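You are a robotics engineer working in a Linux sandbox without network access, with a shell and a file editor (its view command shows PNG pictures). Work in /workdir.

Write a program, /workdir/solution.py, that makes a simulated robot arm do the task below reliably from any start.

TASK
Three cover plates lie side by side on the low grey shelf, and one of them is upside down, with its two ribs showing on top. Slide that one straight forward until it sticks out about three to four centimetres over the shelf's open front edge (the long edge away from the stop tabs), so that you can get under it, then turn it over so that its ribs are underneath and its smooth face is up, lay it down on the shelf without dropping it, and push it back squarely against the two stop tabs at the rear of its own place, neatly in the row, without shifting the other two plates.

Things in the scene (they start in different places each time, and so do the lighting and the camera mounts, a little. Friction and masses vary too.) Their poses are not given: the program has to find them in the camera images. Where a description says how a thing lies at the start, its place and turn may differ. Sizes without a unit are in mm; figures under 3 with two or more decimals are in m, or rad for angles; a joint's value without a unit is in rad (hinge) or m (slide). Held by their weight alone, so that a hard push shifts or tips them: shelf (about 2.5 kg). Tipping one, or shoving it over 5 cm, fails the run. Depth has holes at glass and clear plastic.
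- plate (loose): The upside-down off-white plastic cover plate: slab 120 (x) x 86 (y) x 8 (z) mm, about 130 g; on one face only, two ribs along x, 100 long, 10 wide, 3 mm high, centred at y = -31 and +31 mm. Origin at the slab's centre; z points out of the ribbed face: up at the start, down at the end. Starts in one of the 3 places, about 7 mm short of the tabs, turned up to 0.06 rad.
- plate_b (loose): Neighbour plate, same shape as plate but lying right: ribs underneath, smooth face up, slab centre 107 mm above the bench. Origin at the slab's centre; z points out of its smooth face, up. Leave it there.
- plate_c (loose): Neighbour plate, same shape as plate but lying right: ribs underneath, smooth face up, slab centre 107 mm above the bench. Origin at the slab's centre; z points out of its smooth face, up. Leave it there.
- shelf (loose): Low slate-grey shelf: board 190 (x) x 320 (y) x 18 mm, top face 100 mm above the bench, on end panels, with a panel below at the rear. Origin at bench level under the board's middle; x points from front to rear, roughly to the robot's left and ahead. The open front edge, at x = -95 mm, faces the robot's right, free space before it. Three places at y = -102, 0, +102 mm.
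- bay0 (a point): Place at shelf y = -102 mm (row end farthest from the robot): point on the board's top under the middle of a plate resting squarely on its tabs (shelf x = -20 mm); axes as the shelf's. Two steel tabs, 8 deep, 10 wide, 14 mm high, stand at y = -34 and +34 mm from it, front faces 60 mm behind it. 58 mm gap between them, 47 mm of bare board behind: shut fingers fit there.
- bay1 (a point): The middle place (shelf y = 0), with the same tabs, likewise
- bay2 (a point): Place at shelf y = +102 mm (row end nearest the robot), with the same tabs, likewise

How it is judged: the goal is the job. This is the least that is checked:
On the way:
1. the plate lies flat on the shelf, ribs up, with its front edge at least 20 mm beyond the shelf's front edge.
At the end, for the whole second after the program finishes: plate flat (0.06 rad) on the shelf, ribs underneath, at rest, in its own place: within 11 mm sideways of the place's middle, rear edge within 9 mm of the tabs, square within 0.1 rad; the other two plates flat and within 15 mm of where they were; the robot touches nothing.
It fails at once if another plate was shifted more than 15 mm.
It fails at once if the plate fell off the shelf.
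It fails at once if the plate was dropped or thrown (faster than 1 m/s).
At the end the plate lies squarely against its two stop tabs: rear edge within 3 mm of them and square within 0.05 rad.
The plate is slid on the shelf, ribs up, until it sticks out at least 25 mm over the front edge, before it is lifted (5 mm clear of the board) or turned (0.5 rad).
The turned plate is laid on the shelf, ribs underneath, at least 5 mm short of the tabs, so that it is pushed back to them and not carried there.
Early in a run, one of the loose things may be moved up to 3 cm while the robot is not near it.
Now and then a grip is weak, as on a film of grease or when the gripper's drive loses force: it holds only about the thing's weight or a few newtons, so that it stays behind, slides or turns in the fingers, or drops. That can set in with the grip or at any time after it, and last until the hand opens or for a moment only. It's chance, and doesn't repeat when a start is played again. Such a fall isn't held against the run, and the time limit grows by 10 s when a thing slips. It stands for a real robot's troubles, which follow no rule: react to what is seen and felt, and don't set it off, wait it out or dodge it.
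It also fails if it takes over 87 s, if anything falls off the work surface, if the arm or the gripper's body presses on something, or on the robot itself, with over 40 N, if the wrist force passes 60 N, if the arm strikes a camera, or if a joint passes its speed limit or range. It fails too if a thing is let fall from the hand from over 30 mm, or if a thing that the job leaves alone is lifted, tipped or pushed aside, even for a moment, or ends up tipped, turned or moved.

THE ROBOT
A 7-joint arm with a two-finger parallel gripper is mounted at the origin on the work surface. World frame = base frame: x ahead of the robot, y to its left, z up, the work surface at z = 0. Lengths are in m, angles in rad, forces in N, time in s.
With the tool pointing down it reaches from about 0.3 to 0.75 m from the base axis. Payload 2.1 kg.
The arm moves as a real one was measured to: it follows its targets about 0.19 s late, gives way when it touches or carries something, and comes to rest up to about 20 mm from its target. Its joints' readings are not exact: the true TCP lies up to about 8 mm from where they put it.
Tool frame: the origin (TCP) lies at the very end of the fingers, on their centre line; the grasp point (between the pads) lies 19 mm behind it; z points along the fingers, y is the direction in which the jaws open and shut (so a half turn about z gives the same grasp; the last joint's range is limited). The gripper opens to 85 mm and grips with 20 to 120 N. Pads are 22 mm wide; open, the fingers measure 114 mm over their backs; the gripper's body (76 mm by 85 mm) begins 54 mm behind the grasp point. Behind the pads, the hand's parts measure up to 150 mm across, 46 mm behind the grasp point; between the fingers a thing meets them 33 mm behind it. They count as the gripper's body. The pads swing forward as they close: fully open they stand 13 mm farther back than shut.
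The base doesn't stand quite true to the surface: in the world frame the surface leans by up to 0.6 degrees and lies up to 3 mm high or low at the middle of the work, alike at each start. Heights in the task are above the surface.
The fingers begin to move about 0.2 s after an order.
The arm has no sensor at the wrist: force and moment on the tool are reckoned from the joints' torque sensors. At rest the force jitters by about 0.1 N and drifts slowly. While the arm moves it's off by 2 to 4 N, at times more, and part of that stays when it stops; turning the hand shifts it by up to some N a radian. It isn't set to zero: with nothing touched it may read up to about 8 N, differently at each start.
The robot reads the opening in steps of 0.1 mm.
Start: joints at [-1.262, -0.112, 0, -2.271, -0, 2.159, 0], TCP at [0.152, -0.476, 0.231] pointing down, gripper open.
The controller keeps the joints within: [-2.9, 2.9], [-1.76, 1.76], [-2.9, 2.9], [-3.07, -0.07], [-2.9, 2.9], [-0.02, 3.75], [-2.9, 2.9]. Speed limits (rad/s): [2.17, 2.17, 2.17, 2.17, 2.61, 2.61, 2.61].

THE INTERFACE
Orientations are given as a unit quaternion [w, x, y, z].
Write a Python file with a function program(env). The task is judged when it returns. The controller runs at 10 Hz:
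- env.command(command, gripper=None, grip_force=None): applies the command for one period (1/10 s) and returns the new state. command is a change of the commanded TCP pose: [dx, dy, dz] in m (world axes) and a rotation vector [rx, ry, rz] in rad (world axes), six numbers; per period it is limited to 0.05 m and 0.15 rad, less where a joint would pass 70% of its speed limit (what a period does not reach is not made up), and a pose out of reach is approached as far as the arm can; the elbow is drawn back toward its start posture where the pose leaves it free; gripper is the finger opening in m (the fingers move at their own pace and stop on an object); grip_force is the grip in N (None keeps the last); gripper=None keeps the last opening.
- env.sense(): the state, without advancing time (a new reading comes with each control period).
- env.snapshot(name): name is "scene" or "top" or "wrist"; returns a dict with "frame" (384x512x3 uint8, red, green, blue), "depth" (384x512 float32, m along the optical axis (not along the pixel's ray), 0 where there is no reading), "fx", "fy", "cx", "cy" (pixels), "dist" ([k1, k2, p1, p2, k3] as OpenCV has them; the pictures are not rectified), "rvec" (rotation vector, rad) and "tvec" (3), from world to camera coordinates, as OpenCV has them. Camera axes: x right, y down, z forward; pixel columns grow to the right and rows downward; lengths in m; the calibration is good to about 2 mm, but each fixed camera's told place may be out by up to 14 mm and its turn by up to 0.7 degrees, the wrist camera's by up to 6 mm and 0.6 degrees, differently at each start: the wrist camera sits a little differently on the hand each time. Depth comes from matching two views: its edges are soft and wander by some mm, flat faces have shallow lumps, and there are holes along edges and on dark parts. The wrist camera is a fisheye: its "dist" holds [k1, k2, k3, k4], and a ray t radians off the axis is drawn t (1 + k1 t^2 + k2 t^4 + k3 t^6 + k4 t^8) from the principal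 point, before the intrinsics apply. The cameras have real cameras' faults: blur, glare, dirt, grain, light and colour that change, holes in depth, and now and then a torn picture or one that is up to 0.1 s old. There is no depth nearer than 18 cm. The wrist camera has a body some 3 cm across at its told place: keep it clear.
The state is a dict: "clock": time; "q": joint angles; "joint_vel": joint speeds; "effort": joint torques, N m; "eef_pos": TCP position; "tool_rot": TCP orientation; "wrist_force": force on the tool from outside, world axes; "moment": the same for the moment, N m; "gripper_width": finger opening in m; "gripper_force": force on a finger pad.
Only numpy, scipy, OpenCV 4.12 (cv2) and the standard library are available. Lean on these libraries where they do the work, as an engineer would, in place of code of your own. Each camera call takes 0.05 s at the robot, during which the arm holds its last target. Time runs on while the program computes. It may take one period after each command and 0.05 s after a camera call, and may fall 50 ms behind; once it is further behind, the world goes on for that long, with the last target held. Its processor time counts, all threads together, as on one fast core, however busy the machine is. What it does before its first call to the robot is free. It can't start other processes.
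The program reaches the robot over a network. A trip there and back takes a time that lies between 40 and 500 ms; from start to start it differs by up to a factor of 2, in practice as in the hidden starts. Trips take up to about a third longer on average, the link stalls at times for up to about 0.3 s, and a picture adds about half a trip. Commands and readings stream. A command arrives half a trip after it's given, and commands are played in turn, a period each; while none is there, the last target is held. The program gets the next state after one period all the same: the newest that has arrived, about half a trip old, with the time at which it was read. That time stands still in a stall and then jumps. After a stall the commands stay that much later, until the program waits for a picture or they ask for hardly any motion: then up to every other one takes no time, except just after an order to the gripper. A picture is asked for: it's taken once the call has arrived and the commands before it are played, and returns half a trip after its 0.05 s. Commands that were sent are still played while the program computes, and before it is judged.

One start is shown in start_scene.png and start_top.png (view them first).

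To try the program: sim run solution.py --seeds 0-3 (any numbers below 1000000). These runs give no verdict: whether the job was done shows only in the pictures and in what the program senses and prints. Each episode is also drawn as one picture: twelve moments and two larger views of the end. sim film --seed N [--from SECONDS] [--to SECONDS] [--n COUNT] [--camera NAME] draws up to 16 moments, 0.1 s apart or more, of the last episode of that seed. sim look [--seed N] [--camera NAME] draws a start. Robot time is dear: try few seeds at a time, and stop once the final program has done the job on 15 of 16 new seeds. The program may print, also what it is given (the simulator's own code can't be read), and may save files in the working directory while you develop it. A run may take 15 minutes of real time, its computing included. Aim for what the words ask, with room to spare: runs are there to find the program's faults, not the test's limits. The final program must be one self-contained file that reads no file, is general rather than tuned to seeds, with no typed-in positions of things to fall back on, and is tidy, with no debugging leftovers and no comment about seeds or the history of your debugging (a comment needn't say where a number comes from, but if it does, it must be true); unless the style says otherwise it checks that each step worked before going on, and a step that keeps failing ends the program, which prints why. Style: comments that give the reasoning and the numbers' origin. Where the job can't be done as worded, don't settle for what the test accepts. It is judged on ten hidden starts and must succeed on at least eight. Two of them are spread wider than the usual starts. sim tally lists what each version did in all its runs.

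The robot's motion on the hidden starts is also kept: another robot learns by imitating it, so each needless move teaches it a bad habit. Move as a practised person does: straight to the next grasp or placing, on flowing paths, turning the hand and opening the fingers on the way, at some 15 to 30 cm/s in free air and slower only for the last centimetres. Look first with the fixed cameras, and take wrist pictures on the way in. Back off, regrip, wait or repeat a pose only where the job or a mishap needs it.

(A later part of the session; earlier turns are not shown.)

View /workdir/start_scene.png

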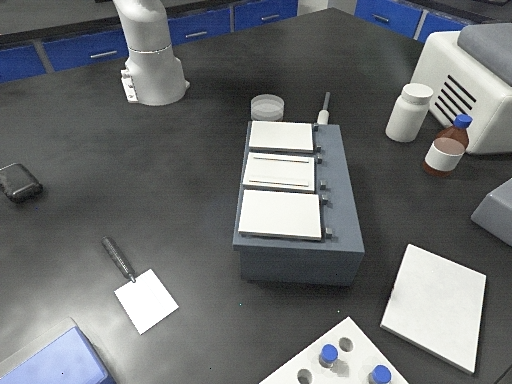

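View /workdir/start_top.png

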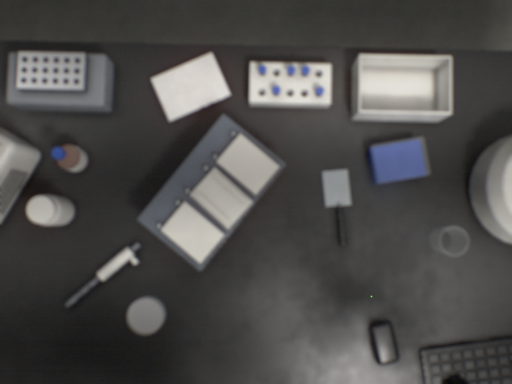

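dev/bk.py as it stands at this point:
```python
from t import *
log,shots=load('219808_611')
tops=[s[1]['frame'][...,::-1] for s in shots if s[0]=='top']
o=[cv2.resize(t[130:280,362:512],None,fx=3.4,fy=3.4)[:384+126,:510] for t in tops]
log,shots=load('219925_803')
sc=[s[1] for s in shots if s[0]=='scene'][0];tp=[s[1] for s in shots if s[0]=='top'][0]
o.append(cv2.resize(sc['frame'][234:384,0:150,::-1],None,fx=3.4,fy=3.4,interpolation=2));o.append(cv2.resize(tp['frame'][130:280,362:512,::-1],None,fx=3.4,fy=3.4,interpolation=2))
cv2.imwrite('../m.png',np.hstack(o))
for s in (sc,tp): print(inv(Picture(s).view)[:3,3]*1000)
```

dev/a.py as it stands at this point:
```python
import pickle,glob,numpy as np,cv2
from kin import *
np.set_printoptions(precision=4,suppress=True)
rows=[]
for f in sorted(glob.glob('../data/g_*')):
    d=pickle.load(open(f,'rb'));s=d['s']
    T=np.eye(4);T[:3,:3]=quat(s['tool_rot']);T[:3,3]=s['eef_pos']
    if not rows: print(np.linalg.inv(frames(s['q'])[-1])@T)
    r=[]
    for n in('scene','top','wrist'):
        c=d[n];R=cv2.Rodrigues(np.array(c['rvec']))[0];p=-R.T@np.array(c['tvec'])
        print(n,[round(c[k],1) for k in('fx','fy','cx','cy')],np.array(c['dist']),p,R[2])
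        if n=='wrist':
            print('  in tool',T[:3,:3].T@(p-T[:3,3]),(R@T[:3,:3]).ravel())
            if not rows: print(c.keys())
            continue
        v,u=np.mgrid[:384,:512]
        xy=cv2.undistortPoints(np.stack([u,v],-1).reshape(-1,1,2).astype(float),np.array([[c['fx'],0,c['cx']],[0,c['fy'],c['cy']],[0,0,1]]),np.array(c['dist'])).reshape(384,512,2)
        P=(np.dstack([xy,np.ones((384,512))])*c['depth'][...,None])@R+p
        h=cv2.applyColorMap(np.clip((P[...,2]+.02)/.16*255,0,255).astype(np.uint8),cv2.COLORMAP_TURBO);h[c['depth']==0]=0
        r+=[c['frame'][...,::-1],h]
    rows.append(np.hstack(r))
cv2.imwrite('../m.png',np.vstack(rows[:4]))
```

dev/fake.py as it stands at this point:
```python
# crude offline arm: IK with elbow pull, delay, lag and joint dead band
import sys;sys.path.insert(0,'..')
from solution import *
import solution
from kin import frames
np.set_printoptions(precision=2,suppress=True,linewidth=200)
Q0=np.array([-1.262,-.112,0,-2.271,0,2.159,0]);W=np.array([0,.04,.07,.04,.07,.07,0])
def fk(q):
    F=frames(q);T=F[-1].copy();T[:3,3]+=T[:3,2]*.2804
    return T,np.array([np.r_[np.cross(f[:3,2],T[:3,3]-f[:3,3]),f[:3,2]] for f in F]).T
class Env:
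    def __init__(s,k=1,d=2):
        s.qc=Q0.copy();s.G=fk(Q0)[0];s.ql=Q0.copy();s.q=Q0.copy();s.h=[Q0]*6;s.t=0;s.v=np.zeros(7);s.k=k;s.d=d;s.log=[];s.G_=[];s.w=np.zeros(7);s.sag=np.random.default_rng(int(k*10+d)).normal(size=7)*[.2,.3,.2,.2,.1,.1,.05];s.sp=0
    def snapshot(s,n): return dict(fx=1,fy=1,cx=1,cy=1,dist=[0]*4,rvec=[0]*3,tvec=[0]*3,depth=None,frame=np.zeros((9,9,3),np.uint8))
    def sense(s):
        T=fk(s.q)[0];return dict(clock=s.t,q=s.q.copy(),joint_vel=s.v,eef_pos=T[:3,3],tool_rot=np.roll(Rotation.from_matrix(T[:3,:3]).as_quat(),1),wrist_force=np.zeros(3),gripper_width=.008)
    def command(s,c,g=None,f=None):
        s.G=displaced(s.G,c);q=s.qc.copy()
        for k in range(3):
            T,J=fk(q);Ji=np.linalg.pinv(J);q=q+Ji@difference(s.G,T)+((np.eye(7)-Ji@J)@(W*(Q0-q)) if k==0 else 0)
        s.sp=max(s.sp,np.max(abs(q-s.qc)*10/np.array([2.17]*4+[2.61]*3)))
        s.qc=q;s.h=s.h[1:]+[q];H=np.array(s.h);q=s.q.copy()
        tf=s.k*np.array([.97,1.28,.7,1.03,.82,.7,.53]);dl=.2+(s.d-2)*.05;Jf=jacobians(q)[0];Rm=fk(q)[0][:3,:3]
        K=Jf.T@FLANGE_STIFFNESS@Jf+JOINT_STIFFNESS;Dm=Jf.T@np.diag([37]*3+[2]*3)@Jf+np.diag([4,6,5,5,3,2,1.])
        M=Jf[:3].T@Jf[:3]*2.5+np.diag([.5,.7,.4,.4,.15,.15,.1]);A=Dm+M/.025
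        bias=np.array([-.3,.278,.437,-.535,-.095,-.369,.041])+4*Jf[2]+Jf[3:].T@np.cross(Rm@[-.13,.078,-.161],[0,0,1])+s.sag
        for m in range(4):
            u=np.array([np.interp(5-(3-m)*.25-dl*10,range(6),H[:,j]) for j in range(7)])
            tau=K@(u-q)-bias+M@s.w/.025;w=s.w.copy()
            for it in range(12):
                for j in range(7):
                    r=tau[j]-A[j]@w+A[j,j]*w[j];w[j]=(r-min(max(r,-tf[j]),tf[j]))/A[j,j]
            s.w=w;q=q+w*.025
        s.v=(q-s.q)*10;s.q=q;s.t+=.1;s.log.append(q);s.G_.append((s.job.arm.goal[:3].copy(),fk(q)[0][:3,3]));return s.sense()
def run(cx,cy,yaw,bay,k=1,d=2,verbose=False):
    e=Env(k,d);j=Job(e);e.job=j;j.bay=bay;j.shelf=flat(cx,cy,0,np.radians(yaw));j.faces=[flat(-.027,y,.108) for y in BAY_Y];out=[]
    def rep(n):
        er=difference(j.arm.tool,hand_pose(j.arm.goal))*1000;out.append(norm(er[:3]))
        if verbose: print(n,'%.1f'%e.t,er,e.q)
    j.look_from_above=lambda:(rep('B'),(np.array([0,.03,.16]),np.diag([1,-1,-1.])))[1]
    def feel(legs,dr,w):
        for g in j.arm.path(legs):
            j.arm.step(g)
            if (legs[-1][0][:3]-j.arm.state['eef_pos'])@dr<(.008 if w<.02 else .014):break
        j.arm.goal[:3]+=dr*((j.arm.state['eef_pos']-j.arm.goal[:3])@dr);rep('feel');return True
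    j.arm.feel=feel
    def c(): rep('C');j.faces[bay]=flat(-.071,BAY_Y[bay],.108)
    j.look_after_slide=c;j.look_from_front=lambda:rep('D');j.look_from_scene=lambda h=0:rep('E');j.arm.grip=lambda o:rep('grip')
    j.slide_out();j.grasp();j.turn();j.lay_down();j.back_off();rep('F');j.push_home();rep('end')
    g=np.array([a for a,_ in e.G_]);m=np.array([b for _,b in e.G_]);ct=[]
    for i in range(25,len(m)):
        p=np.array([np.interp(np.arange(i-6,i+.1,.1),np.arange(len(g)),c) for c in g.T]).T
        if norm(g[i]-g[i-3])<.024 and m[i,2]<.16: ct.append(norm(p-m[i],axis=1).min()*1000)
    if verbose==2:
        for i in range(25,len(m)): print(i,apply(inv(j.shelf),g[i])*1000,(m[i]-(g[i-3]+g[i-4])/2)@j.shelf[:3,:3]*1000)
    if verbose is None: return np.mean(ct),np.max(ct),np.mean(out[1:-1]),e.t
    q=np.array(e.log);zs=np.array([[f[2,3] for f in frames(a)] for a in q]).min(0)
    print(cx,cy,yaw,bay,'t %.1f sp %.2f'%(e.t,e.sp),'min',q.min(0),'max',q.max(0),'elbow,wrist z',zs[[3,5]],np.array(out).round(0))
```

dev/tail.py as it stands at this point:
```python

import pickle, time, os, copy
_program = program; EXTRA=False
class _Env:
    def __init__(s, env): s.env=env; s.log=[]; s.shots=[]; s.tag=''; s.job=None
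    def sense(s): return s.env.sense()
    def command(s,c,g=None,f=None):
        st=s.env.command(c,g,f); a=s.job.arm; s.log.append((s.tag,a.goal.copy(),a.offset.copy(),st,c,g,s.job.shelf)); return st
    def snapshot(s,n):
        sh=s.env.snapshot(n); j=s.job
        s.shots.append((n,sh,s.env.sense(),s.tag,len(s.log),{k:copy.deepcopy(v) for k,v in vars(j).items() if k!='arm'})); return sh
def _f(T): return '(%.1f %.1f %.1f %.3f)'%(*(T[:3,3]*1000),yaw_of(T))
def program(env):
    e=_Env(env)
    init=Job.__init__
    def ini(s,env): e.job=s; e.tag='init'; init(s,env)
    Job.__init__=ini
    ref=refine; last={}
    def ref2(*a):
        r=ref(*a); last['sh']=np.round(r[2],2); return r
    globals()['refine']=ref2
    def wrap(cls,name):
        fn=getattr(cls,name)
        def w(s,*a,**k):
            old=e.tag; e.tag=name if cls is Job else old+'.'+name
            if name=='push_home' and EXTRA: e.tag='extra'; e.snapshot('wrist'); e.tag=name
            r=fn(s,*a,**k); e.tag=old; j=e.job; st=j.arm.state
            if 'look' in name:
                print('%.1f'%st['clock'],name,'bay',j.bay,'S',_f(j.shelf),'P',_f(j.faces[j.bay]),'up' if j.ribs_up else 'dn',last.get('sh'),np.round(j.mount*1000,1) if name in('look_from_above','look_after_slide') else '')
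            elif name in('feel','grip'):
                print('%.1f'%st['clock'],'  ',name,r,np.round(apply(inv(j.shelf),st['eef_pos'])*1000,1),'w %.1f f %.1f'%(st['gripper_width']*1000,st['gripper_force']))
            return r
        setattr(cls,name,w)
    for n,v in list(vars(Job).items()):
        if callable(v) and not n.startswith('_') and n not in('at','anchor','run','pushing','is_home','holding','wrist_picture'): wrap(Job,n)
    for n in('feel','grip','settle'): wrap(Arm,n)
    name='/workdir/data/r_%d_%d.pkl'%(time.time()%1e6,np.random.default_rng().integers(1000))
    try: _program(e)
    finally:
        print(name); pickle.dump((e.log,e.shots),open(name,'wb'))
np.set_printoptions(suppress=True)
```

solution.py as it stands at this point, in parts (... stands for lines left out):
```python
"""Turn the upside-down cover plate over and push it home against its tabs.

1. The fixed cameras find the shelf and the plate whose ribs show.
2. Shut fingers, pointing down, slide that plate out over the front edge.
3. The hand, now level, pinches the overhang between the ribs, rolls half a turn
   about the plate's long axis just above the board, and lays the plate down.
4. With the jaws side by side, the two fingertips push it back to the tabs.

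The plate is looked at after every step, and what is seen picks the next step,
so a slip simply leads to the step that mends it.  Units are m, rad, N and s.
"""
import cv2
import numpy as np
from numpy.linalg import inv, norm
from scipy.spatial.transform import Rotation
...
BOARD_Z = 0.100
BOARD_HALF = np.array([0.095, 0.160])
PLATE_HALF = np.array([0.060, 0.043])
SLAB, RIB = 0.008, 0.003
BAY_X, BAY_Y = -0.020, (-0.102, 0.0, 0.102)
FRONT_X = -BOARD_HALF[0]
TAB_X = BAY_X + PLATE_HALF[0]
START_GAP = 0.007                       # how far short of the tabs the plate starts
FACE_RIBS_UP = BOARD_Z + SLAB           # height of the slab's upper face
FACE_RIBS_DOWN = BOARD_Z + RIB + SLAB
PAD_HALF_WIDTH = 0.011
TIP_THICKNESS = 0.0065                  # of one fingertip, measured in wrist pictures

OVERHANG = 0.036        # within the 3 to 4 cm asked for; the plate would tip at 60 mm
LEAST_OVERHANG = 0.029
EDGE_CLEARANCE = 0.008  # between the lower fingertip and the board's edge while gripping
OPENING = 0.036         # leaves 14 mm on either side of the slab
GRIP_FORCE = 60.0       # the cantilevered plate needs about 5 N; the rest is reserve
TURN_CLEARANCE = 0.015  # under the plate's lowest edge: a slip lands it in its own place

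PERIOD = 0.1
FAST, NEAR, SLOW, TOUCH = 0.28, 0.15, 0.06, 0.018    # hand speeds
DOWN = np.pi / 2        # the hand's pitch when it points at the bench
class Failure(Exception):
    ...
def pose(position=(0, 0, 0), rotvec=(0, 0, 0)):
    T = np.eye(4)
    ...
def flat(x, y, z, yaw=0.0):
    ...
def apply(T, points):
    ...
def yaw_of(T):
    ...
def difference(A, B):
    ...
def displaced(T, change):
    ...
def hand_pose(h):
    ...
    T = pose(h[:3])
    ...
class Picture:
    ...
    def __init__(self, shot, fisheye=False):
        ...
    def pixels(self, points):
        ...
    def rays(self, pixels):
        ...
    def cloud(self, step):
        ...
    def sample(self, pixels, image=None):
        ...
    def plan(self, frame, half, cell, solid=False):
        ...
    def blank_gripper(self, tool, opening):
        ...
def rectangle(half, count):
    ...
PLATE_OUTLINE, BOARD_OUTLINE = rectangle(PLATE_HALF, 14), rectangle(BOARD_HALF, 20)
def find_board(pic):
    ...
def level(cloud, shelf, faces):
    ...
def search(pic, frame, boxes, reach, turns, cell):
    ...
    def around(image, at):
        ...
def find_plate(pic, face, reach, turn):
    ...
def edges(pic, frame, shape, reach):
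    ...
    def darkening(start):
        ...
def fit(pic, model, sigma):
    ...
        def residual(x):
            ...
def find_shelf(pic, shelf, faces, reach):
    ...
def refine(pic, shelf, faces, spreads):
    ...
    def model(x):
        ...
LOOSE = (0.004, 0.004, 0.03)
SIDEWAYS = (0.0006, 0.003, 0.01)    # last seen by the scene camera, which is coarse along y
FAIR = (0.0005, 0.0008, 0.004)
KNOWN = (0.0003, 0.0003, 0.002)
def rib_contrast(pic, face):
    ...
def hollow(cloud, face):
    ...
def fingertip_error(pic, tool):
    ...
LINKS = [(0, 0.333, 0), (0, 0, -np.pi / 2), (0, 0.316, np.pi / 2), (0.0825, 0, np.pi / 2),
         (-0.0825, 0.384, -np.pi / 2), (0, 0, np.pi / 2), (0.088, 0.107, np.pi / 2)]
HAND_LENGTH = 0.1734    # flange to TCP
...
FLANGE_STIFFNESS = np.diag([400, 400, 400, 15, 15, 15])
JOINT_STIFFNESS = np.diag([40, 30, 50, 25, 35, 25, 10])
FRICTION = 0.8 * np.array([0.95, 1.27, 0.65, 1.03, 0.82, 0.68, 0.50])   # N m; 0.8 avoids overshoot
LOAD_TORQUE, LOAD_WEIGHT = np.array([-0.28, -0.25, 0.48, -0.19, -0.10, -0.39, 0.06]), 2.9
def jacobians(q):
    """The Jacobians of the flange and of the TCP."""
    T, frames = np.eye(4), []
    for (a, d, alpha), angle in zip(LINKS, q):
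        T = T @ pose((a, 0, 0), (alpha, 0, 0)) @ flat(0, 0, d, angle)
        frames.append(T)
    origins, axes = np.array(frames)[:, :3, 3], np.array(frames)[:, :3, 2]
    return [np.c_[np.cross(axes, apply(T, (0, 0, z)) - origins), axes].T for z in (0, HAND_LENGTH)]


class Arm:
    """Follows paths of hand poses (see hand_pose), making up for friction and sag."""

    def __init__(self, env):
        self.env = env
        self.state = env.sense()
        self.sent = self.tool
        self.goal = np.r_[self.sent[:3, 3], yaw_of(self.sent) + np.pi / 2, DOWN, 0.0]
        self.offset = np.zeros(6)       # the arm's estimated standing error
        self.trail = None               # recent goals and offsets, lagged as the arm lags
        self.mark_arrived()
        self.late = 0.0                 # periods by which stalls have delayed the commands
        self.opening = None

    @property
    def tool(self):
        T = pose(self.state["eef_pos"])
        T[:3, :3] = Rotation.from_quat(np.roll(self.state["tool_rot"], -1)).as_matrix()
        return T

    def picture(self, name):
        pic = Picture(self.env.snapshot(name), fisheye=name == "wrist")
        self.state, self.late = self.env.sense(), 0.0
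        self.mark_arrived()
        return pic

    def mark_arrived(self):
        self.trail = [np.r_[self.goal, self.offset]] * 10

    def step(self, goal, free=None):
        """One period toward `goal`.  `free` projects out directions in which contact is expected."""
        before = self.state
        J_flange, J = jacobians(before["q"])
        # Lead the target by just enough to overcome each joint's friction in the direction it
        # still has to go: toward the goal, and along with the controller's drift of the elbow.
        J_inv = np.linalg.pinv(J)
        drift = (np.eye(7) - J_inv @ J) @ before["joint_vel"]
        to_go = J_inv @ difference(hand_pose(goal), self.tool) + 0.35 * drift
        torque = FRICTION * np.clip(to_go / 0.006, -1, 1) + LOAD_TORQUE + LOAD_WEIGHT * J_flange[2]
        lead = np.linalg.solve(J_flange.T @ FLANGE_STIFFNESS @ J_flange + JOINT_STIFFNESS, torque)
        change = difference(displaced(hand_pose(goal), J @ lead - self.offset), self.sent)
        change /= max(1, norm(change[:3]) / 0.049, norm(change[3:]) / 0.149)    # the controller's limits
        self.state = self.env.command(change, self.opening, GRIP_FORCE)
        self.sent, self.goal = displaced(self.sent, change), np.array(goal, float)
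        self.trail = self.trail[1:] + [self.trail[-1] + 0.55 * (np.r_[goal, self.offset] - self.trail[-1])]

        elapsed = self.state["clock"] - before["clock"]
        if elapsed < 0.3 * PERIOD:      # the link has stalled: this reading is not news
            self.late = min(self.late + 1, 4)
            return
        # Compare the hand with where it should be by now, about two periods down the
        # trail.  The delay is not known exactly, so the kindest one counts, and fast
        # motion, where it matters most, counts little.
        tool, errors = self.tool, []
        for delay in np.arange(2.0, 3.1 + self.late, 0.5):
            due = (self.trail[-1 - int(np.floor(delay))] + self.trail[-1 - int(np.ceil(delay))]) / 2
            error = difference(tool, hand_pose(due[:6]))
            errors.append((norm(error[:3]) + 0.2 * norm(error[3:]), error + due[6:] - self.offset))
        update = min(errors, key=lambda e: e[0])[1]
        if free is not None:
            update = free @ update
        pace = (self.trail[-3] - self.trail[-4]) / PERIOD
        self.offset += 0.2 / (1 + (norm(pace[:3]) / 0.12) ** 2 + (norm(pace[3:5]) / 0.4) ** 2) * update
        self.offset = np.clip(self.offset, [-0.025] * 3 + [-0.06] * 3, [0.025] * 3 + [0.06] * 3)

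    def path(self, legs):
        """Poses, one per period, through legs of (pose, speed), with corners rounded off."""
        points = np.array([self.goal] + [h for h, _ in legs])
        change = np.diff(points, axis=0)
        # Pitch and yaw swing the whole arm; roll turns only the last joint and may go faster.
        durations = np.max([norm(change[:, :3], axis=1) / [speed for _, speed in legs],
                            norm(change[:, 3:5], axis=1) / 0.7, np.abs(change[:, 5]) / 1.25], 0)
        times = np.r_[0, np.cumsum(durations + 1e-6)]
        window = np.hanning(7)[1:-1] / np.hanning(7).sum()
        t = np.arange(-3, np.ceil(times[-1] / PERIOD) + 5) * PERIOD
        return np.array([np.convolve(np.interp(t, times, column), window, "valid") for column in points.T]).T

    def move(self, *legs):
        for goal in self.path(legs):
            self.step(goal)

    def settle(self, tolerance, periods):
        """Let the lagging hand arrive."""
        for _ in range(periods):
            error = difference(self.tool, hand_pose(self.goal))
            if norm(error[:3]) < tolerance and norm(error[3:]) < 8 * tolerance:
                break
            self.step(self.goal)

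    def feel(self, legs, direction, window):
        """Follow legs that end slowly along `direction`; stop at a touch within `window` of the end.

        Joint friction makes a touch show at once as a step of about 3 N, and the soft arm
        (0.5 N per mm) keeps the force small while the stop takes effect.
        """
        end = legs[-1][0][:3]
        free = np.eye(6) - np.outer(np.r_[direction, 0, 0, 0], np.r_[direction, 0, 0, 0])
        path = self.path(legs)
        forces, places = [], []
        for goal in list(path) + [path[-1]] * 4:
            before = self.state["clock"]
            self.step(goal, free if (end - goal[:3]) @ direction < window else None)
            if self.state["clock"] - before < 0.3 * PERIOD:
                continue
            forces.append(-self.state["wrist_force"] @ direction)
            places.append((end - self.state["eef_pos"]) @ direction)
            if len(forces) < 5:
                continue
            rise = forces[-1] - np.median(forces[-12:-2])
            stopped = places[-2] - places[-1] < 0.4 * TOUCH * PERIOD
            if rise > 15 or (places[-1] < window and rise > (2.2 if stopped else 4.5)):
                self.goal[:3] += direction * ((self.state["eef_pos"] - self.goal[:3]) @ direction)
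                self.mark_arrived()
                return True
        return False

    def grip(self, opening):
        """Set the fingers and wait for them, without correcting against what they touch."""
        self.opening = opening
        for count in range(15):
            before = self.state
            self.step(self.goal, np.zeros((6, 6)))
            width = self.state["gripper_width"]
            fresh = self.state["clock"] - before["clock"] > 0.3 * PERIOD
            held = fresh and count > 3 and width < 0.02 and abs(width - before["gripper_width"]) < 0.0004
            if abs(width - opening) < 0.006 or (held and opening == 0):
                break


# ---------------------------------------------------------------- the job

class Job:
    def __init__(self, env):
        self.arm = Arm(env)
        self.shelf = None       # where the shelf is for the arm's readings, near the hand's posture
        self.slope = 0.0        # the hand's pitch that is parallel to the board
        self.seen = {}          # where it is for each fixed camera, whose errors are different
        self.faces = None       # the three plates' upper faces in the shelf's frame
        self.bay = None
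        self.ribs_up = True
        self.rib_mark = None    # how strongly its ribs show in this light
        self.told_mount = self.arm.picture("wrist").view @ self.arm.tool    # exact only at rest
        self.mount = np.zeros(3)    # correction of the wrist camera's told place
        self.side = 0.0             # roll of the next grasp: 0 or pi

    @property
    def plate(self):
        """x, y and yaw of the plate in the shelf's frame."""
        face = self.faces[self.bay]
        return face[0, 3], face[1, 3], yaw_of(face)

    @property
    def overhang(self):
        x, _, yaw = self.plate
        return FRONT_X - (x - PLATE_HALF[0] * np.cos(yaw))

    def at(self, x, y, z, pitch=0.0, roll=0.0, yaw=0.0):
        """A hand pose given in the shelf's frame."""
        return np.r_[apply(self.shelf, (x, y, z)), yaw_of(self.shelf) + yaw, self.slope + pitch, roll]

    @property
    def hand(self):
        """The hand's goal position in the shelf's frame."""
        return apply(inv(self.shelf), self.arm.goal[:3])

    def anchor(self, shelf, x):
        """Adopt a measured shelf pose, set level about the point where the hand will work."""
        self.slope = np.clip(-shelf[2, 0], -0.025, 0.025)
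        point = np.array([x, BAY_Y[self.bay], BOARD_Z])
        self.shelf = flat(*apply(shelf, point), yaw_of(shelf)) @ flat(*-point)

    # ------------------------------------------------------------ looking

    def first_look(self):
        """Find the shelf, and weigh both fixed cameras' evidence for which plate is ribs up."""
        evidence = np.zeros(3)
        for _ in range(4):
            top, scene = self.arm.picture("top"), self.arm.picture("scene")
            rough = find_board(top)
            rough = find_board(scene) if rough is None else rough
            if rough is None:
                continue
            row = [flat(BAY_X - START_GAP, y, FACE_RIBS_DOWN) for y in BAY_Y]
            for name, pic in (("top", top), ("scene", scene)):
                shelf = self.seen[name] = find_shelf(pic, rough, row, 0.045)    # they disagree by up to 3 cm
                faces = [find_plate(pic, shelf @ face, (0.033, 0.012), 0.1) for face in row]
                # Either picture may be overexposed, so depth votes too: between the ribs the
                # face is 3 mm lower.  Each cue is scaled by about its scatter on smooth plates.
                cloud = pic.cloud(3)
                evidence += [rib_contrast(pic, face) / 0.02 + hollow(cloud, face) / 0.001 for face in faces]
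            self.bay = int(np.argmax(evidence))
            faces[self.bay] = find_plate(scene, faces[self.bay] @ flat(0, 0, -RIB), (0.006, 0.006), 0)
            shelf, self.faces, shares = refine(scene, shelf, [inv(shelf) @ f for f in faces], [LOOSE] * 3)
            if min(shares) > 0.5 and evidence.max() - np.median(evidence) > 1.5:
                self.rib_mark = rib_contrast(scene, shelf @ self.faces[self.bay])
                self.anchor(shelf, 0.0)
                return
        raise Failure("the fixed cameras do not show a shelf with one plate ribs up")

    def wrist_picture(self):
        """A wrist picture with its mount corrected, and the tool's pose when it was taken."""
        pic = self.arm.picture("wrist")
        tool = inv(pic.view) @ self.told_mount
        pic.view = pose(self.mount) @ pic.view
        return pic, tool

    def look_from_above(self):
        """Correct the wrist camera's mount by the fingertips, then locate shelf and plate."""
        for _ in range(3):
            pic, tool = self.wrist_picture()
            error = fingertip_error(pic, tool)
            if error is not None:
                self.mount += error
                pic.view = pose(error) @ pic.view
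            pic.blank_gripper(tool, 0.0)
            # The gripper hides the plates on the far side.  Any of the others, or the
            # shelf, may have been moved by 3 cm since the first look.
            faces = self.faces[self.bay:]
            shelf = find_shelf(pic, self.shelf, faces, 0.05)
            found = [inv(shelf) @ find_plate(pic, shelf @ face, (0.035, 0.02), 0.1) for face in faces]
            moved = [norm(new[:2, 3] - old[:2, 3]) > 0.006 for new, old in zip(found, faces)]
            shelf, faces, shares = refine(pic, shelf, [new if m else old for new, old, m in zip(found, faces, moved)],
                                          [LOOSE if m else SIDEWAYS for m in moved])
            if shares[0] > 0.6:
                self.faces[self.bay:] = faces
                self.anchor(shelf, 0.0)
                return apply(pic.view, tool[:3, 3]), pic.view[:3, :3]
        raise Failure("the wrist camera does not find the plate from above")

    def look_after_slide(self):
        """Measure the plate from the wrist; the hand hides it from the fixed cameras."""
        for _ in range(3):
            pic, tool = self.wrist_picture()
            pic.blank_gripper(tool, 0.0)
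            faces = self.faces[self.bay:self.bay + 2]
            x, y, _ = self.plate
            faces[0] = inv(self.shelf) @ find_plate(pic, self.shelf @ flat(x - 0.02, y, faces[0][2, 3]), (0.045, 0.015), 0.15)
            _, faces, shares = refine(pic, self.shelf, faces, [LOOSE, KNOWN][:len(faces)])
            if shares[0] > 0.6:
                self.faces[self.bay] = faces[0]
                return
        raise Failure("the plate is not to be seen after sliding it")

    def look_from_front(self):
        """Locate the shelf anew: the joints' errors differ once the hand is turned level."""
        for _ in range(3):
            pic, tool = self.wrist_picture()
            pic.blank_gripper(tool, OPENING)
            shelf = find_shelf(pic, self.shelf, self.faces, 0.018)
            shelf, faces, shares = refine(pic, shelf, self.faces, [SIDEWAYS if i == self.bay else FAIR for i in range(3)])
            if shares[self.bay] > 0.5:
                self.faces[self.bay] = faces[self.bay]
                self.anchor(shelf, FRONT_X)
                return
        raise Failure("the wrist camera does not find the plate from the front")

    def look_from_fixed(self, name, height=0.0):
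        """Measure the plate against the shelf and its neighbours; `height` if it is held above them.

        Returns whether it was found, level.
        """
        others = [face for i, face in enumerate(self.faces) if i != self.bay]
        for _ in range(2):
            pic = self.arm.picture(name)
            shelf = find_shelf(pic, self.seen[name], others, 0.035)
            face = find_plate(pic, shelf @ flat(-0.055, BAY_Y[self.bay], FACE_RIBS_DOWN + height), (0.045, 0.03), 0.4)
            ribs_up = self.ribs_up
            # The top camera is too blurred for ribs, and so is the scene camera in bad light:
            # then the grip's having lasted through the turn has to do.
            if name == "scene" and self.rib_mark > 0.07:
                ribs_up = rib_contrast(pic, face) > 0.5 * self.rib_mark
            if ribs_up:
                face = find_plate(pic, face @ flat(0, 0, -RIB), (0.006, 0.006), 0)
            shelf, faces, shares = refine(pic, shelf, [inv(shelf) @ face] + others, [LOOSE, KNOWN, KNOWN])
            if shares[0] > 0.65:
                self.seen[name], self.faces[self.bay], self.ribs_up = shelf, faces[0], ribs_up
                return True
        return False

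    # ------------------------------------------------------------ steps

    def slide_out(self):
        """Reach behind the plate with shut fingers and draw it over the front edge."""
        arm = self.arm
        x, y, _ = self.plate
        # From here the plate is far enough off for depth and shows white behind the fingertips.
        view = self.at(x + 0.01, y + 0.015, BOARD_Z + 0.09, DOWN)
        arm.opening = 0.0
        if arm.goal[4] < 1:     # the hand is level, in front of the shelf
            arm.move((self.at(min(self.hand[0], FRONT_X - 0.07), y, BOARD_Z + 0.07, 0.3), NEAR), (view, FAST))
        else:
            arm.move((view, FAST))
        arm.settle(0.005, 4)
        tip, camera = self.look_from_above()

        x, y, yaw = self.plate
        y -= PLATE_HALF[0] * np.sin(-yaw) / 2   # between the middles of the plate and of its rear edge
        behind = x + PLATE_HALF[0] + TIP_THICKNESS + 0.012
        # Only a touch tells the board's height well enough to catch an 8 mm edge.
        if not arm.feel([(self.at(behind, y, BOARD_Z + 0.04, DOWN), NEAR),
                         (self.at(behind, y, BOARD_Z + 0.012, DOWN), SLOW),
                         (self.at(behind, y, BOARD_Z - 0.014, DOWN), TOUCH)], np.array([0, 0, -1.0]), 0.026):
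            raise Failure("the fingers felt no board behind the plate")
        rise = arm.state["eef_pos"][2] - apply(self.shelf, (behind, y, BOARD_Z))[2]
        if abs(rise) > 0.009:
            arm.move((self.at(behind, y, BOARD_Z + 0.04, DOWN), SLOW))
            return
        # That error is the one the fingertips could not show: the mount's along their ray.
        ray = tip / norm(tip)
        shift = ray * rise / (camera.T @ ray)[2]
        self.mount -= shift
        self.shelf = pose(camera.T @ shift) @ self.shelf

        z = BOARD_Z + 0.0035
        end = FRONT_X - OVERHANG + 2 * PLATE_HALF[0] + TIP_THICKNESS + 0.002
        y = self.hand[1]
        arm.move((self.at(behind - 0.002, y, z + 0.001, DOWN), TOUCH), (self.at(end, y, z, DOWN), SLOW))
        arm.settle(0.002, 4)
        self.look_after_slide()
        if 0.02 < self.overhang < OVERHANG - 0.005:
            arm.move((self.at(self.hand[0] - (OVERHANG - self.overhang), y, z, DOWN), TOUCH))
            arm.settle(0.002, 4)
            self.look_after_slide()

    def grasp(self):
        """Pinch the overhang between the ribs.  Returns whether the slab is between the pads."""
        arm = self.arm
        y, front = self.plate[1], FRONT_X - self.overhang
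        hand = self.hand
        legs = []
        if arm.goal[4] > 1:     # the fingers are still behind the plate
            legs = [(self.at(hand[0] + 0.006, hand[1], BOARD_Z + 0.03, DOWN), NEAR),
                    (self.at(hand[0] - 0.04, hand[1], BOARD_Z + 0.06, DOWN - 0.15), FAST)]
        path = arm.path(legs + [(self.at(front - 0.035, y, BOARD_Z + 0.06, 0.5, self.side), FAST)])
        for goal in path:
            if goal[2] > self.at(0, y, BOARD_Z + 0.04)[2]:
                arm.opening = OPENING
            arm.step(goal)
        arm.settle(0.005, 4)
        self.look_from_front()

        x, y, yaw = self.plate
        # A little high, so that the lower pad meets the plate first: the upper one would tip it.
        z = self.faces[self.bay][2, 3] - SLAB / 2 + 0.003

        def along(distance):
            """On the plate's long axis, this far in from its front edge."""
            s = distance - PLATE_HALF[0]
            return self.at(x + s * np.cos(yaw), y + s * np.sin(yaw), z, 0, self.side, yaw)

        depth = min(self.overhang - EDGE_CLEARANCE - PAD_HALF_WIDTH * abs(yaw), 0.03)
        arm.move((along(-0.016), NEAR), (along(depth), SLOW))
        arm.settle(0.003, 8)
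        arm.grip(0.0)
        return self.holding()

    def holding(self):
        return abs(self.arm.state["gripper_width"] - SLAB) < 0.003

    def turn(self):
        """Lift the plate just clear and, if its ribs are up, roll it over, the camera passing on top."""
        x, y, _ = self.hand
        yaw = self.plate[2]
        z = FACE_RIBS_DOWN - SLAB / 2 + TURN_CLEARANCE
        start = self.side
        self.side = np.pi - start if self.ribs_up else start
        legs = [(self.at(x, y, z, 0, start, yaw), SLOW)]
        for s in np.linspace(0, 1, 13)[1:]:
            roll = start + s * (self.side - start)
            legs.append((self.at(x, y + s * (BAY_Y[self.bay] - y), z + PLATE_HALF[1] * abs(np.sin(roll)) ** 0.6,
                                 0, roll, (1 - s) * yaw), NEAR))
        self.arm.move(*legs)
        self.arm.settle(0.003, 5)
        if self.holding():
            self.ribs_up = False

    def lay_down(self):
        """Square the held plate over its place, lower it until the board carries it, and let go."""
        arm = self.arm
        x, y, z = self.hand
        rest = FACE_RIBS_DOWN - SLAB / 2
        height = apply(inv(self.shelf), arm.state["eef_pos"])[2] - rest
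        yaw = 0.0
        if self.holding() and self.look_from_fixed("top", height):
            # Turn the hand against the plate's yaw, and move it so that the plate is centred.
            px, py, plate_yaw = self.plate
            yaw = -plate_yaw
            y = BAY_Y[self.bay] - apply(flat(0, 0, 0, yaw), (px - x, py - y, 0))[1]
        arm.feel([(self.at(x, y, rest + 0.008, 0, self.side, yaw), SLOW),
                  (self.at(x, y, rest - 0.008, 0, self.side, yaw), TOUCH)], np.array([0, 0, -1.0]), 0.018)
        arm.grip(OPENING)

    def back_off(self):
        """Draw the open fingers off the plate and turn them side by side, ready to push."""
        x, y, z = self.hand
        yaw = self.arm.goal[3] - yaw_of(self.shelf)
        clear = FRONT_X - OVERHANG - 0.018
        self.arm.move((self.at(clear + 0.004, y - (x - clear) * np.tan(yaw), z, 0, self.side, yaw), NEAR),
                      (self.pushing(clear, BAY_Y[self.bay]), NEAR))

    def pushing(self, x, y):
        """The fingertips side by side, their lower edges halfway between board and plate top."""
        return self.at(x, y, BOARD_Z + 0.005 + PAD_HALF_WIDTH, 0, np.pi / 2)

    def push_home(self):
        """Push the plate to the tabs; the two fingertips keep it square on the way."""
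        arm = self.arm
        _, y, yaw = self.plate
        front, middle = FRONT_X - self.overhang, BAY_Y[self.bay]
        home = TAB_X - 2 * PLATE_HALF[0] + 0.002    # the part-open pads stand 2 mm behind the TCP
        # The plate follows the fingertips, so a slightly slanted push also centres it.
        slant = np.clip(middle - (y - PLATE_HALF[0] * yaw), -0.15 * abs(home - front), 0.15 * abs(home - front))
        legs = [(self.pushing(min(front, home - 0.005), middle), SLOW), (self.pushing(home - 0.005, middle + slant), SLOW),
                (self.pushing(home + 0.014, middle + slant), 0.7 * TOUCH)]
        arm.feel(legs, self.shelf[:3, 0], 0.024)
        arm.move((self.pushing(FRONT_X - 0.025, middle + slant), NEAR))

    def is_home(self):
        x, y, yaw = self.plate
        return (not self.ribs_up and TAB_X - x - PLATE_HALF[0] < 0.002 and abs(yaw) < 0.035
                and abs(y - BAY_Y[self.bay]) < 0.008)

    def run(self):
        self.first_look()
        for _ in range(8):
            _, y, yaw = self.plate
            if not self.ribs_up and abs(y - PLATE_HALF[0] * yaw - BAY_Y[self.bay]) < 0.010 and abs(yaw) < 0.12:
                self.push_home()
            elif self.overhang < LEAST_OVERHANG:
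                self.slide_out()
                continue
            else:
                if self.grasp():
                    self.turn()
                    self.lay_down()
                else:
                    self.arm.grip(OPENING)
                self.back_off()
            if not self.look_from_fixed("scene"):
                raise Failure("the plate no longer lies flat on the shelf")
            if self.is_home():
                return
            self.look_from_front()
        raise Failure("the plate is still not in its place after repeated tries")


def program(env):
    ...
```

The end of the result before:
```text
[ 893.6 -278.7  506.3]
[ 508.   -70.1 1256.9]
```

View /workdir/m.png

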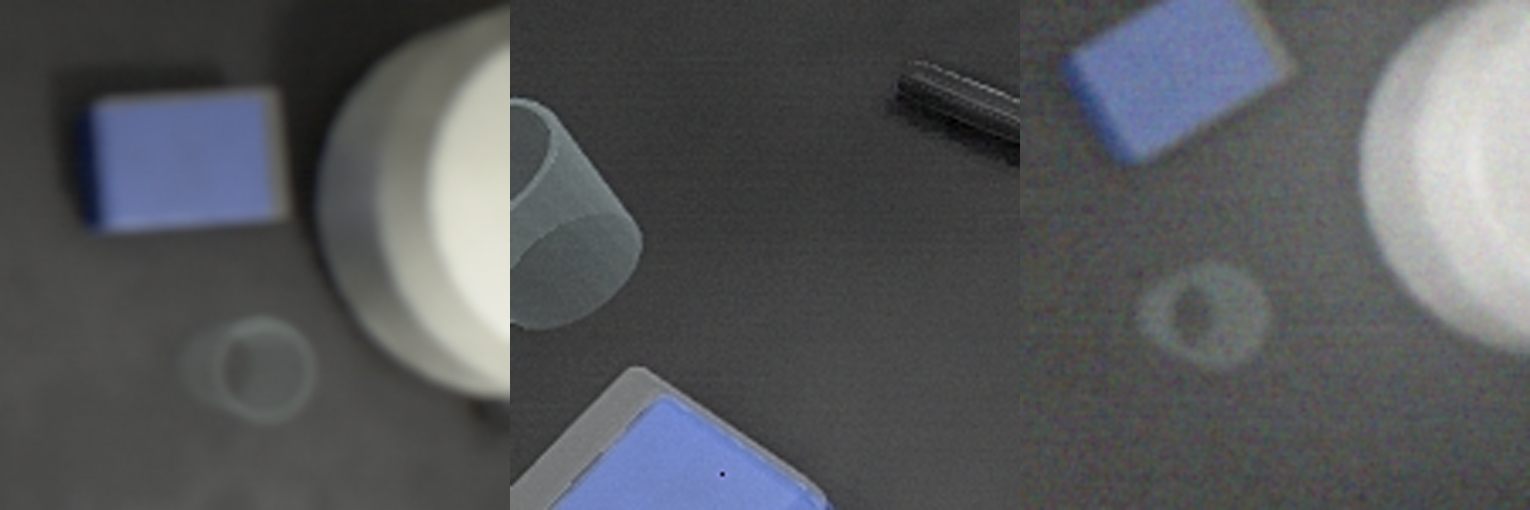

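```bash
cd /workdir/dev; cat >> bk.py <<'E'
P=Picture(sc);Q=Picture(tp)
def hit(P,uv,z):
    V=inv(P.view);r=V[:3,:3]@P.rays([uv])[0];return V[:3,3]+r*(z-V[2,3])/r[2]
b=hit(P,(132/3.4,234+245/3.4),0)
for h in (.06,.07,.08,.09,.1,.11): print(h,(hit(P,(47/3.4,234+135/3.4),h)-b)*1000)
for h in (.04,.05,.06,.07,.08): print(h,(hit(P,(130/3.4,234+366/3.4),h)-hit(Q,(362+(1132-1020)/3.4,130+165/3.4),h))*1000)
E
python3 bk.py
```

```text
[ 893.6 -278.7  506.3]
[ 508.   -70.1 1256.9]
0.06 [-29.9  -4.4  60. ]
0.07 [-20.3  -0.7  70. ]
0.08 [-10.7   2.9  80. ]
0.09 [-1.1  6.5 90. ]
0.1 [  8.5  10.1 100. ]
0.11 [ 18.1  13.8 110. ]
0.04 [-38.  -15.9  -0. ]
0.05 [-30.4 -15.4  -0. ]
0.06 [-22.8 -15.   -0. ]
0.07 [-15.2 -14.5  -0. ]
0.08 [ -7.6 -14.1  -0. ]
```

```bash
cd /workdir; cp solution.py dev/v5_level.py; cat > dev/ed.py <<'E'
s=open('/workdir/solution.py').read()
def rep(a,b):
    global s
    assert s.count(a)==1,(s.count(a),a);s=s.replace(a,b)
def between(a,b,new):
    global s
    i=s.index(a);j=s.index(b,i);s=s[:i]+new+s[j:]
rep('''3. The hand, now level, pinches the overhang between the ribs, rolls half a turn
   about the plate's long axis just above the board, and lays the plate down.
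''','''3. Reaching in from the front, the hand lifts the overhang on its lower finger,
   pinches it between the ribs, rolls half a turn about the plate's long axis just
   above the board, and lays the plate down, rear edge first.
''')
between('EDGE_CLEARANCE =','PERIOD =','''GRIP_DEPTH = 0.030      # how much of the plate lies between the pads
OPENING = 0.046         # leaves some 12 mm above and below the slab between the slanting jaws
GRIP_FORCE = 60.0       # the cantilevered plate needs about 5 N; the rest is reserve
TURN_CLEARANCE = 0.015  # under the plate's lowest edge: a slip only lets it down onto the board

# Things up to 95 mm high stand on the bench before the shelf, some of glass that depth does
# not show, and a bracket on the wrist hangs 90 mm below the hand's axis.  So the hand is never
# level: it slants down from a wrist that stays at one height.
WRIST_Z = 0.200
WRIST_BACK = 0.280      # from the TCP back to the wrist joint

''')
rep('''        self.opening = None

    @property
    def tool''','''        self.opening = None
        self.idle_force = self.state["wrist_force"]

    @property
    def tool''')
rep('''        elapsed = self.state["clock"] - before["clock"]
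        if elapsed < 0.3 * PERIOD:      # the link has stalled: this reading is not news
''','''        if norm(self.state["wrist_force"] - self.idle_force) > 30:     # the job needs about 10 N
            self.env.command(difference(self.tool, self.sent))          # stop pressing
            raise Failure("the arm ran into something")

        if self.state["clock"] - before["clock"] < 0.3 * PERIOD:    # a stall: this reading is not news
''')
rep('''        self.shelf = None       # where the shelf is for the arm's readings, near the hand's posture
        self.slope = 0.0        # the hand's pitch that is parallel to the board
        self.seen = {}          # where it is for each fixed camera, whose errors are different
''','''        self.shelf = None       # where the shelf is for the arm's readings, near the hand's posture
        self.seen = {}          # where it is for each fixed camera, whose errors are different
        self.slope = 0.0        # the hand's pitch that is parallel to the board
''')
rep('''        self.rib_mark = None    # how strongly its ribs show in this light
''','''        self.rib_mark = None    # how strongly its ribs show in this light
        self.dropped = False    # the plate left the fingers, so it may lie either way up
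''')
rep('''    @property
    def hand(self):''','''    def reaching(self, x, y, z, roll, yaw=0.0):
        """A hand pose before the shelf, pitched so that the wrist is at WRIST_Z."""
        return self.at(x, y, z, np.arcsin((WRIST_Z - z) / WRIST_BACK), roll, yaw)

    def carrying(self, x, y, lift, roll, yaw=0.0):
        """The reaching pose that holds the middle of the plate's rear edge `lift` above its rest."""
        beyond = 2 * PLATE_HALF[0] - GRIP_DEPTH
        z = np.interp(beyond, (0, beyond + WRIST_BACK), (BOARD_Z + SLAB / 2 + lift, WRIST_Z))
        return self.reaching(x, y, z, roll, yaw)

    def pushing(self, x, y):
        """The fingertips side by side, their lower corners halfway between board and plate top."""
        return self.reaching(x, y, BOARD_Z + 0.004 + PAD_HALF_WIDTH, np.pi / 2)

    @property
    def empty(self):
        return self.arm.state["gripper_width"] < SLAB / 2

    @property
    def firm(self):
        """Whether the slab is between the pads and squeezed about as hard as ordered."""
        state = self.arm.state
        return abs(state["gripper_width"] - SLAB) < 0.003 and state["gripper_force"] > GRIP_FORCE / 3

    @property
    def hand(self):''')
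rep("the joints' errors differ once the hand is turned level","the joints' errors differ once the hand points at its front")
between('    def look_from_fixed','    # ------------------------------------------------------------ steps','''    def look_from_fixed(self, name, guess):
        """Measure the plate, near `guess`, against the shelf and its neighbours.  Returns whether it was found."""
        others = [face for i, face in enumerate(self.faces) if i != self.bay]
        for _ in range(2):
            pic = self.arm.picture(name)
            shelf = find_shelf(pic, self.seen[name], others, 0.035)
            face = find_plate(pic, shelf @ guess, (0.045, 0.05 if self.dropped else 0.03), 0.4)
            # The top camera is too blurred for ribs, and so is the scene camera in bad light:
            # then the side to which the plate leaned when it fell has to do.
            if self.dropped and name == "scene" and self.rib_mark > 0.07:
                self.ribs_up = rib_contrast(pic, face) > 0.5 * self.rib_mark
            shelf, faces, shares = refine(pic, shelf, [inv(shelf) @ face] + others, [LOOSE, KNOWN, KNOWN])
            if shares[0] > 0.6:
                self.seen[name], self.faces[self.bay] = shelf, faces[0]
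                return True
        return False

    def look_at_result(self):
        """Measure the plate where it lies; the scene camera is the sharper one."""
        guess = flat(BAY_X - 0.035, BAY_Y[self.bay], FACE_RIBS_UP if self.ribs_up else FACE_RIBS_DOWN)
        if not (self.look_from_fixed("scene", guess) or self.look_from_fixed("top", guess)):
            raise Failure("the plate is no longer to be seen on the shelf")
        self.dropped = False

''')
rep("# the hand is level, in front of the shelf","# the hand is before the shelf")
between('''        x, y, yaw = self.plate
        # A little high''','    def is_home','''        x, y, yaw = self.plate
        # The slanting lower fingertip trails the TCP by 11 mm, which keeps it off the board's edge.
        depth = min(self.overhang - 0.002 - PAD_HALF_WIDTH * abs(yaw), GRIP_DEPTH)
        z = self.faces[self.bay][2, 3] - SLAB / 2 - 0.005   # the jaws are 5 mm higher halfway along the grip

        def along(distance):
            """On the plate's long axis, this far in from its front edge."""
            s = distance - PLATE_HALF[0]
            return x + s * np.cos(yaw), y + s * np.sin(yaw)

        arm.move((self.reaching(*along(-0.010), z, self.side, yaw), NEAR),
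                 (self.reaching(*along(depth), z, self.side, yaw), SLOW))
        arm.settle(0.003, 6)
        # Rise until the plate, tilting about its rear edge, will lie along the shut jaws.
        # Rather a little too high: that lifts the rear edge instead of pressing it down.
        arm.move((self.carrying(*along(depth + 0.003), 0.003, self.side, yaw), SLOW))
        arm.grip(0.0)
        if not self.firm and not self.empty:    # a weak grip; the lower finger bears the plate meanwhile
            arm.grip(OPENING / 2)
            arm.grip(0.0)
        return self.firm

    def turn(self):
        """Lift the plate just clear and, if its ribs are up, roll it over, the camera passing on top."""
        arm = self.arm
        x, y, _ = self.hand
        yaw, start = self.plate[2], self.side
        end = np.pi - start if self.ribs_up else start

        def rolled(s):
            """The pose at a share s of the turn.  The root makes the lift run ahead of the roll."""
            roll = start + s * (end - start)
            lift = RIB + TURN_CLEARANCE + PLATE_HALF[1] * abs(np.sin(roll)) ** 0.6
            return self.carrying(x, y + s * (BAY_Y[self.bay] - y), lift, roll, (1 - s) * yaw)

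        for goal in arm.path([(rolled(0), SLOW)] + [(rolled(s), NEAR) for s in np.linspace(0, 1, 13)[1:]]):
            arm.step(goal)
            if not self.firm:
                break
        # If the grip gave way, take the shorter way to where the plate is flat again.
        # The roll that was felt is some 0.4 rad behind the one last ordered.
        share = abs(arm.goal[5] - start) / np.pi
        onward = share > 0.5 + 0.4 / np.pi
        if onward:
            self.side, self.ribs_up = end, False
        if not self.firm and not self.empty:
            arm.move(*[(rolled(s), NEAR) for s in np.linspace(share, float(onward), 7)[1:]])
        arm.settle(0.003, 5)

    def lay_down(self):
        """Square the held plate over its place and lower it until its rear edge meets the board."""
        arm = self.arm
        x, y, _ = self.hand
        centre = apply(inv(self.shelf) @ arm.tool, (0, 0, PLATE_HALF[0] - GRIP_DEPTH))
        yaw = 0.0
        if self.look_from_fixed("top", flat(*centre) @ pose((0, 0, SLAB / 2), (0, arm.goal[4] - self.slope, 0))):
            # Turn the hand against the plate's yaw, and move it so that the plate is centred.
            px, py, plate_yaw = self.plate
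            yaw = -plate_yaw
            y = BAY_Y[self.bay] - apply(flat(0, 0, 0, yaw), (px - x, py - y, 0))[1]
        arm.feel([(self.carrying(x, y, 0.010, self.side, yaw), SLOW),
                  (self.carrying(x, y, -0.010, self.side, yaw), TOUCH)], np.array([0, 0, -1.0]), 0.017)

    def let_go(self):
        """Let the plate's front down on the lower finger, draw back, and turn the jaws side by side."""
        arm = self.arm
        x, y, z = self.hand
        yaw, roll = arm.goal[3] - yaw_of(self.shelf), arm.goal[5]
        clear = FRONT_X - max(self.overhang, OVERHANG) - 0.018
        self.dropped = self.empty
        legs = []
        if not self.dropped:    # else the plate is under the fingers: neither open nor lower them here
            arm.grip(OPENING)
            z = FACE_RIBS_UP - SLAB / 2 - 0.003
            legs = [(self.reaching(x - 0.003, y, z, roll, yaw), SLOW)]
        legs += [(self.reaching(clear + 0.008, y - (x - clear) * np.tan(yaw), z, roll, yaw), NEAR),
                 (self.pushing(clear, BAY_Y[self.bay]), NEAR)]
        arm.move(*legs)
        if self.dropped:
            arm.grip(OPENING)

    def push_home(self):
        """Push the plate to the tabs; the two fingertips keep it square on the way."""
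        arm = self.arm
        _, y, yaw = self.plate
        front, middle = FRONT_X - self.overhang, BAY_Y[self.bay]
        home = TAB_X - 2 * PLATE_HALF[0] + 0.004    # the part-open, slanting pads touch 4 mm behind the TCP
        # The plate follows the fingertips, so a slightly slanted push also centres it.
        slant = np.clip(middle - (y - PLATE_HALF[0] * yaw), -0.15 * abs(home - front), 0.15 * abs(home - front))
        legs = [(self.pushing(min(front, home - 0.005), middle), SLOW), (self.pushing(home - 0.005, middle + slant), SLOW),
                (self.pushing(home + 0.014, middle + slant), 0.7 * TOUCH)]
        arm.feel(legs, self.shelf[:3, 0], 0.024)
        arm.move((self.pushing(FRONT_X - 0.025, middle + slant), NEAR))

''')
between('''                if self.grasp():''','            if self.is_home','''                if self.grasp():
                    self.turn()
                    if not self.empty:
                        self.lay_down()
                self.let_go()
            self.look_at_result()
''')
open('/workdir/solution.py','w').write(s)
E
python3 dev/ed.py; sed -i "s/'pushing','is_home','holding'/'pushing','reaching','carrying','is_home','look_at_result'/" dev/tail.py
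cd dev; cat > kt.py <<'E'
from fake import *
def run(cx,cy,yaw,bay,k=1,d=2):
    e=Env(k,d);sn=e.sense;e.sense=lambda:dict(sn(),gripper_force=60);j=Job(e);e.job=j;j.bay=bay;j.shelf=flat(cx,cy,0,np.radians(yaw));j.faces=[flat(-.027,y,.108) for y in BAY_Y];out=[]
    def rep(n): out.append(norm(difference(j.arm.tool,hand_pose(j.arm.goal))[:3])*1000)
    j.look_from_above=lambda:(rep('B'),(np.array([0,.03,.16]),np.diag([1,-1,-1.])))[1]
    def feel(legs,dr,w):
        for g in j.arm.path(legs):
            j.arm.step(g)
            if (legs[-1][0][:3]-j.arm.state['eef_pos'])@dr<(.008 if w<.02 else .014):break
        j.arm.goal[:3]+=dr*((j.arm.state['eef_pos']-j.arm.goal[:3])@dr);rep('feel');return True
    j.arm.feel=feel
    def c(): rep('C');j.faces[bay]=flat(-.071,BAY_Y[bay],.108)
    j.look_after_slide=c;j.look_from_front=lambda:rep('D');j.look_from_fixed=lambda *a:rep('E');j.arm.grip=lambda o:rep('grip')
    j.slide_out();j.grasp();j.turn();j.lay_down();j.let_go();rep('F');j.push_home();rep('end')
    q=np.array(e.log);F=[frames(a) for a in q];zs=np.array([[f[2,3] for f in a] for a in F]).min(0)
    br=min(apply(a[6],[(.081,.044,.07),(.044,.081,.07),(.081,.044,.1),(.044,.081,.1)])[:,2].min() for a in F)
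    print(cx,cy,yaw,bay,'t %.1f sp %.2f'%(e.t,e.sp),'min',q.min(0)[1:],'max',q.max(0)[1:],'z',zs[[3,5]],'%.3f'%br,np.array(out).round(0))
for c in [(.55,0,60),(.62,-.14,70),(.64,-.16,74),(.48,.11,60),(.47,.16,48),(.47,-.16,48),(.64,.16,74),(.47,.16,74)]:
    for b in (0,2): run(*c,b)
E
python3 kt.py
```

```text
0.55 0 60 0 t 21.9 sp 0.50 min [-0.23  0.   -2.44 -0.12  1.76 -0.93] max [ 0.74  0.64 -1.74  1.18  2.31  2.24] z [0.52 0.26] 0.086 [2. 1. 1. 4. 5. 1. 1. 1. 2. 1. 5.]
0.55 0 60 2 t 21.6 sp 0.50 min [-0.54 -0.75 -2.76 -0.04  1.58 -1.28] max [ 0.29  0.5  -2.27  1.34  2.52  1.91] z [0.61 0.27] 0.084 [3. 1. 0. 4. 4. 2. 2. 2. 1. 0. 5.]
0.62 -0.14 70 0 t 29.6 sp 3217.17 min [ -448.25 -1021.07   -64.94  -661.4   -320.98  -220.88] max [ 127.1   271.12 1092.64  822.07  100.23  496.7 ] z [ 0.01 -0.35] -0.341 [   4.    1.    1.  959. 1411.  863.  754.  754.  743.  765. 1476.]
0.62 -0.14 70 2 t 21.3 sp 0.49 min [-0.27 -0.08 -2.49 -0.07  1.48 -0.99] max [ 0.8   0.58 -1.78  0.93  2.46  2.21] z [0.5  0.26] 0.086 [ 4.  2.  2.  4.  5.  3.  1.  1.  1.  1. 15.]
0.64 -0.16 74 0 t 28.9 sp 2327.72 min [-717.78 -316.8  -209.77 -172.01 -105.83 -239.16] max [  5.59 361.66 986.85 765.79 185.48 281.87] z [ 0.01 -0.37] -0.506 [   2.    1.    1.  515.  717.  686. 1336. 1336.  390.  899.  669.]
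0.64 -0.16 74 2 t 21.2 sp 0.49 min [-0.23 -0.   -2.44 -0.08  1.4  -0.89] max [ 0.97  0.59 -1.51  0.85  2.44  2.29] z [0.46 0.25] 0.085 [ 3.  2.  2.  4.  6.  2.  0.  0.  1.  1. 14.]
0.48 0.11 60 0 t 22.2 sp 0.50 min [-0.39 -0.2  -2.59 -0.13  1.71 -1.14] max [ 0.42  0.5  -2.    1.41  2.44  2.03] z [0.59 0.27] 0.086 [ 3.  1.  2.  4.  4.  3.  1.  1.  2.  1. 15.]
0.48 0.11 60 2 t 22.4 sp 0.73 min [-1.03 -1.78 -3.15 -0.01  2.09 -1.16] max [ 0.03  0.59 -2.27  1.21  2.83  1.91] z [0.48 0.26] 0.082 [ 2.  0.  1.  5.  7.  3.  1.  1.  2.  2. 22.]
0.47 0.16 48 0 t 22.4 sp 0.61 min [-0.46 -0.51 -2.78 -0.13  1.73 -1.27] max [ 0.36  0.56 -2.03  1.81  2.64  1.87] z [0.6  0.28] 0.086 [ 5.  1.  2.  4.  5.  3.  1.  1.  2.  0. 16.]
0.47 0.16 48 2 t 27.3 sp 2167.85 min [-281.53 -696.25  -67.67  -83.84 -347.51   -0.24] max [ 22.7  165.01 297.86 407.4    3.13 634.34] z [ 0.01 -0.37] -0.432 [  3.   0.   2. 137. 452. 450. 698. 698. 417. 440. 309.]
0.47 -0.16 48 0 t 20.8 sp 0.49 min [-0.15  0.   -2.36 -0.09  1.64 -0.96] max [ 0.74  0.62 -1.9   1.08  2.39  2.22] z [0.52 0.26] 0.085 [ 3.  1.  2.  5.  5.  2.  1.  1.  2.  0. 15.]
0.47 -0.16 48 2 t 21.5 sp 0.50 min [-0.51 -0.95 -2.83  0.    1.5  -1.32] max [ 0.32  0.37 -2.27  1.13  2.57  1.89] z [0.61 0.27] 0.084 [4. 1. 2. 2. 4. 1. 2. 2. 1. 0. 6.]
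0.64 0.16 74 0 t 22.8 sp 0.51 min [-0.29  0.   -2.49 -0.21  1.88 -0.71] max [ 0.99  0.71 -1.04  1.1   2.23  2.44] z [0.45 0.25] 0.088 [ 2.  1.  2.  4.  4.  0.  1.  1.  2.  1. 15.]
0.64 0.16 74 2 t 22.4 sp 0.50 min [-0.53 -0.18 -2.7  -0.14  1.71 -1.13] max [ 0.44  0.57 -1.99  1.39  2.44  2.04] z [0.59 0.27] 0.086 [ 3.  1.  2.  4.  4.  2.  1.  1.  2.  0. 15.]
0.47 0.16 74 0 t 22.0 sp 0.49 min [-0.45 -0.08 -2.63 -0.13  1.7  -1.07] max [ 0.56  0.54 -1.97  1.27  2.4   2.11] z [0.56 0.27] 0.085 [ 3.  1.  2.  5.  5.  3.  0.  0.  2.  0. 14.]
0.47 0.16 74 2 t 21.7 sp 1.38 min [-0.98 -1.92 -3.    0.    2.06 -1.12] max [ 0.01  0.58 -2.27  0.92  2.65  2.15] z [0.49 0.25] 0.084 [ 4.  0.  1.  5.  3.  1.  1.  1.  2.  1. 19.]
```

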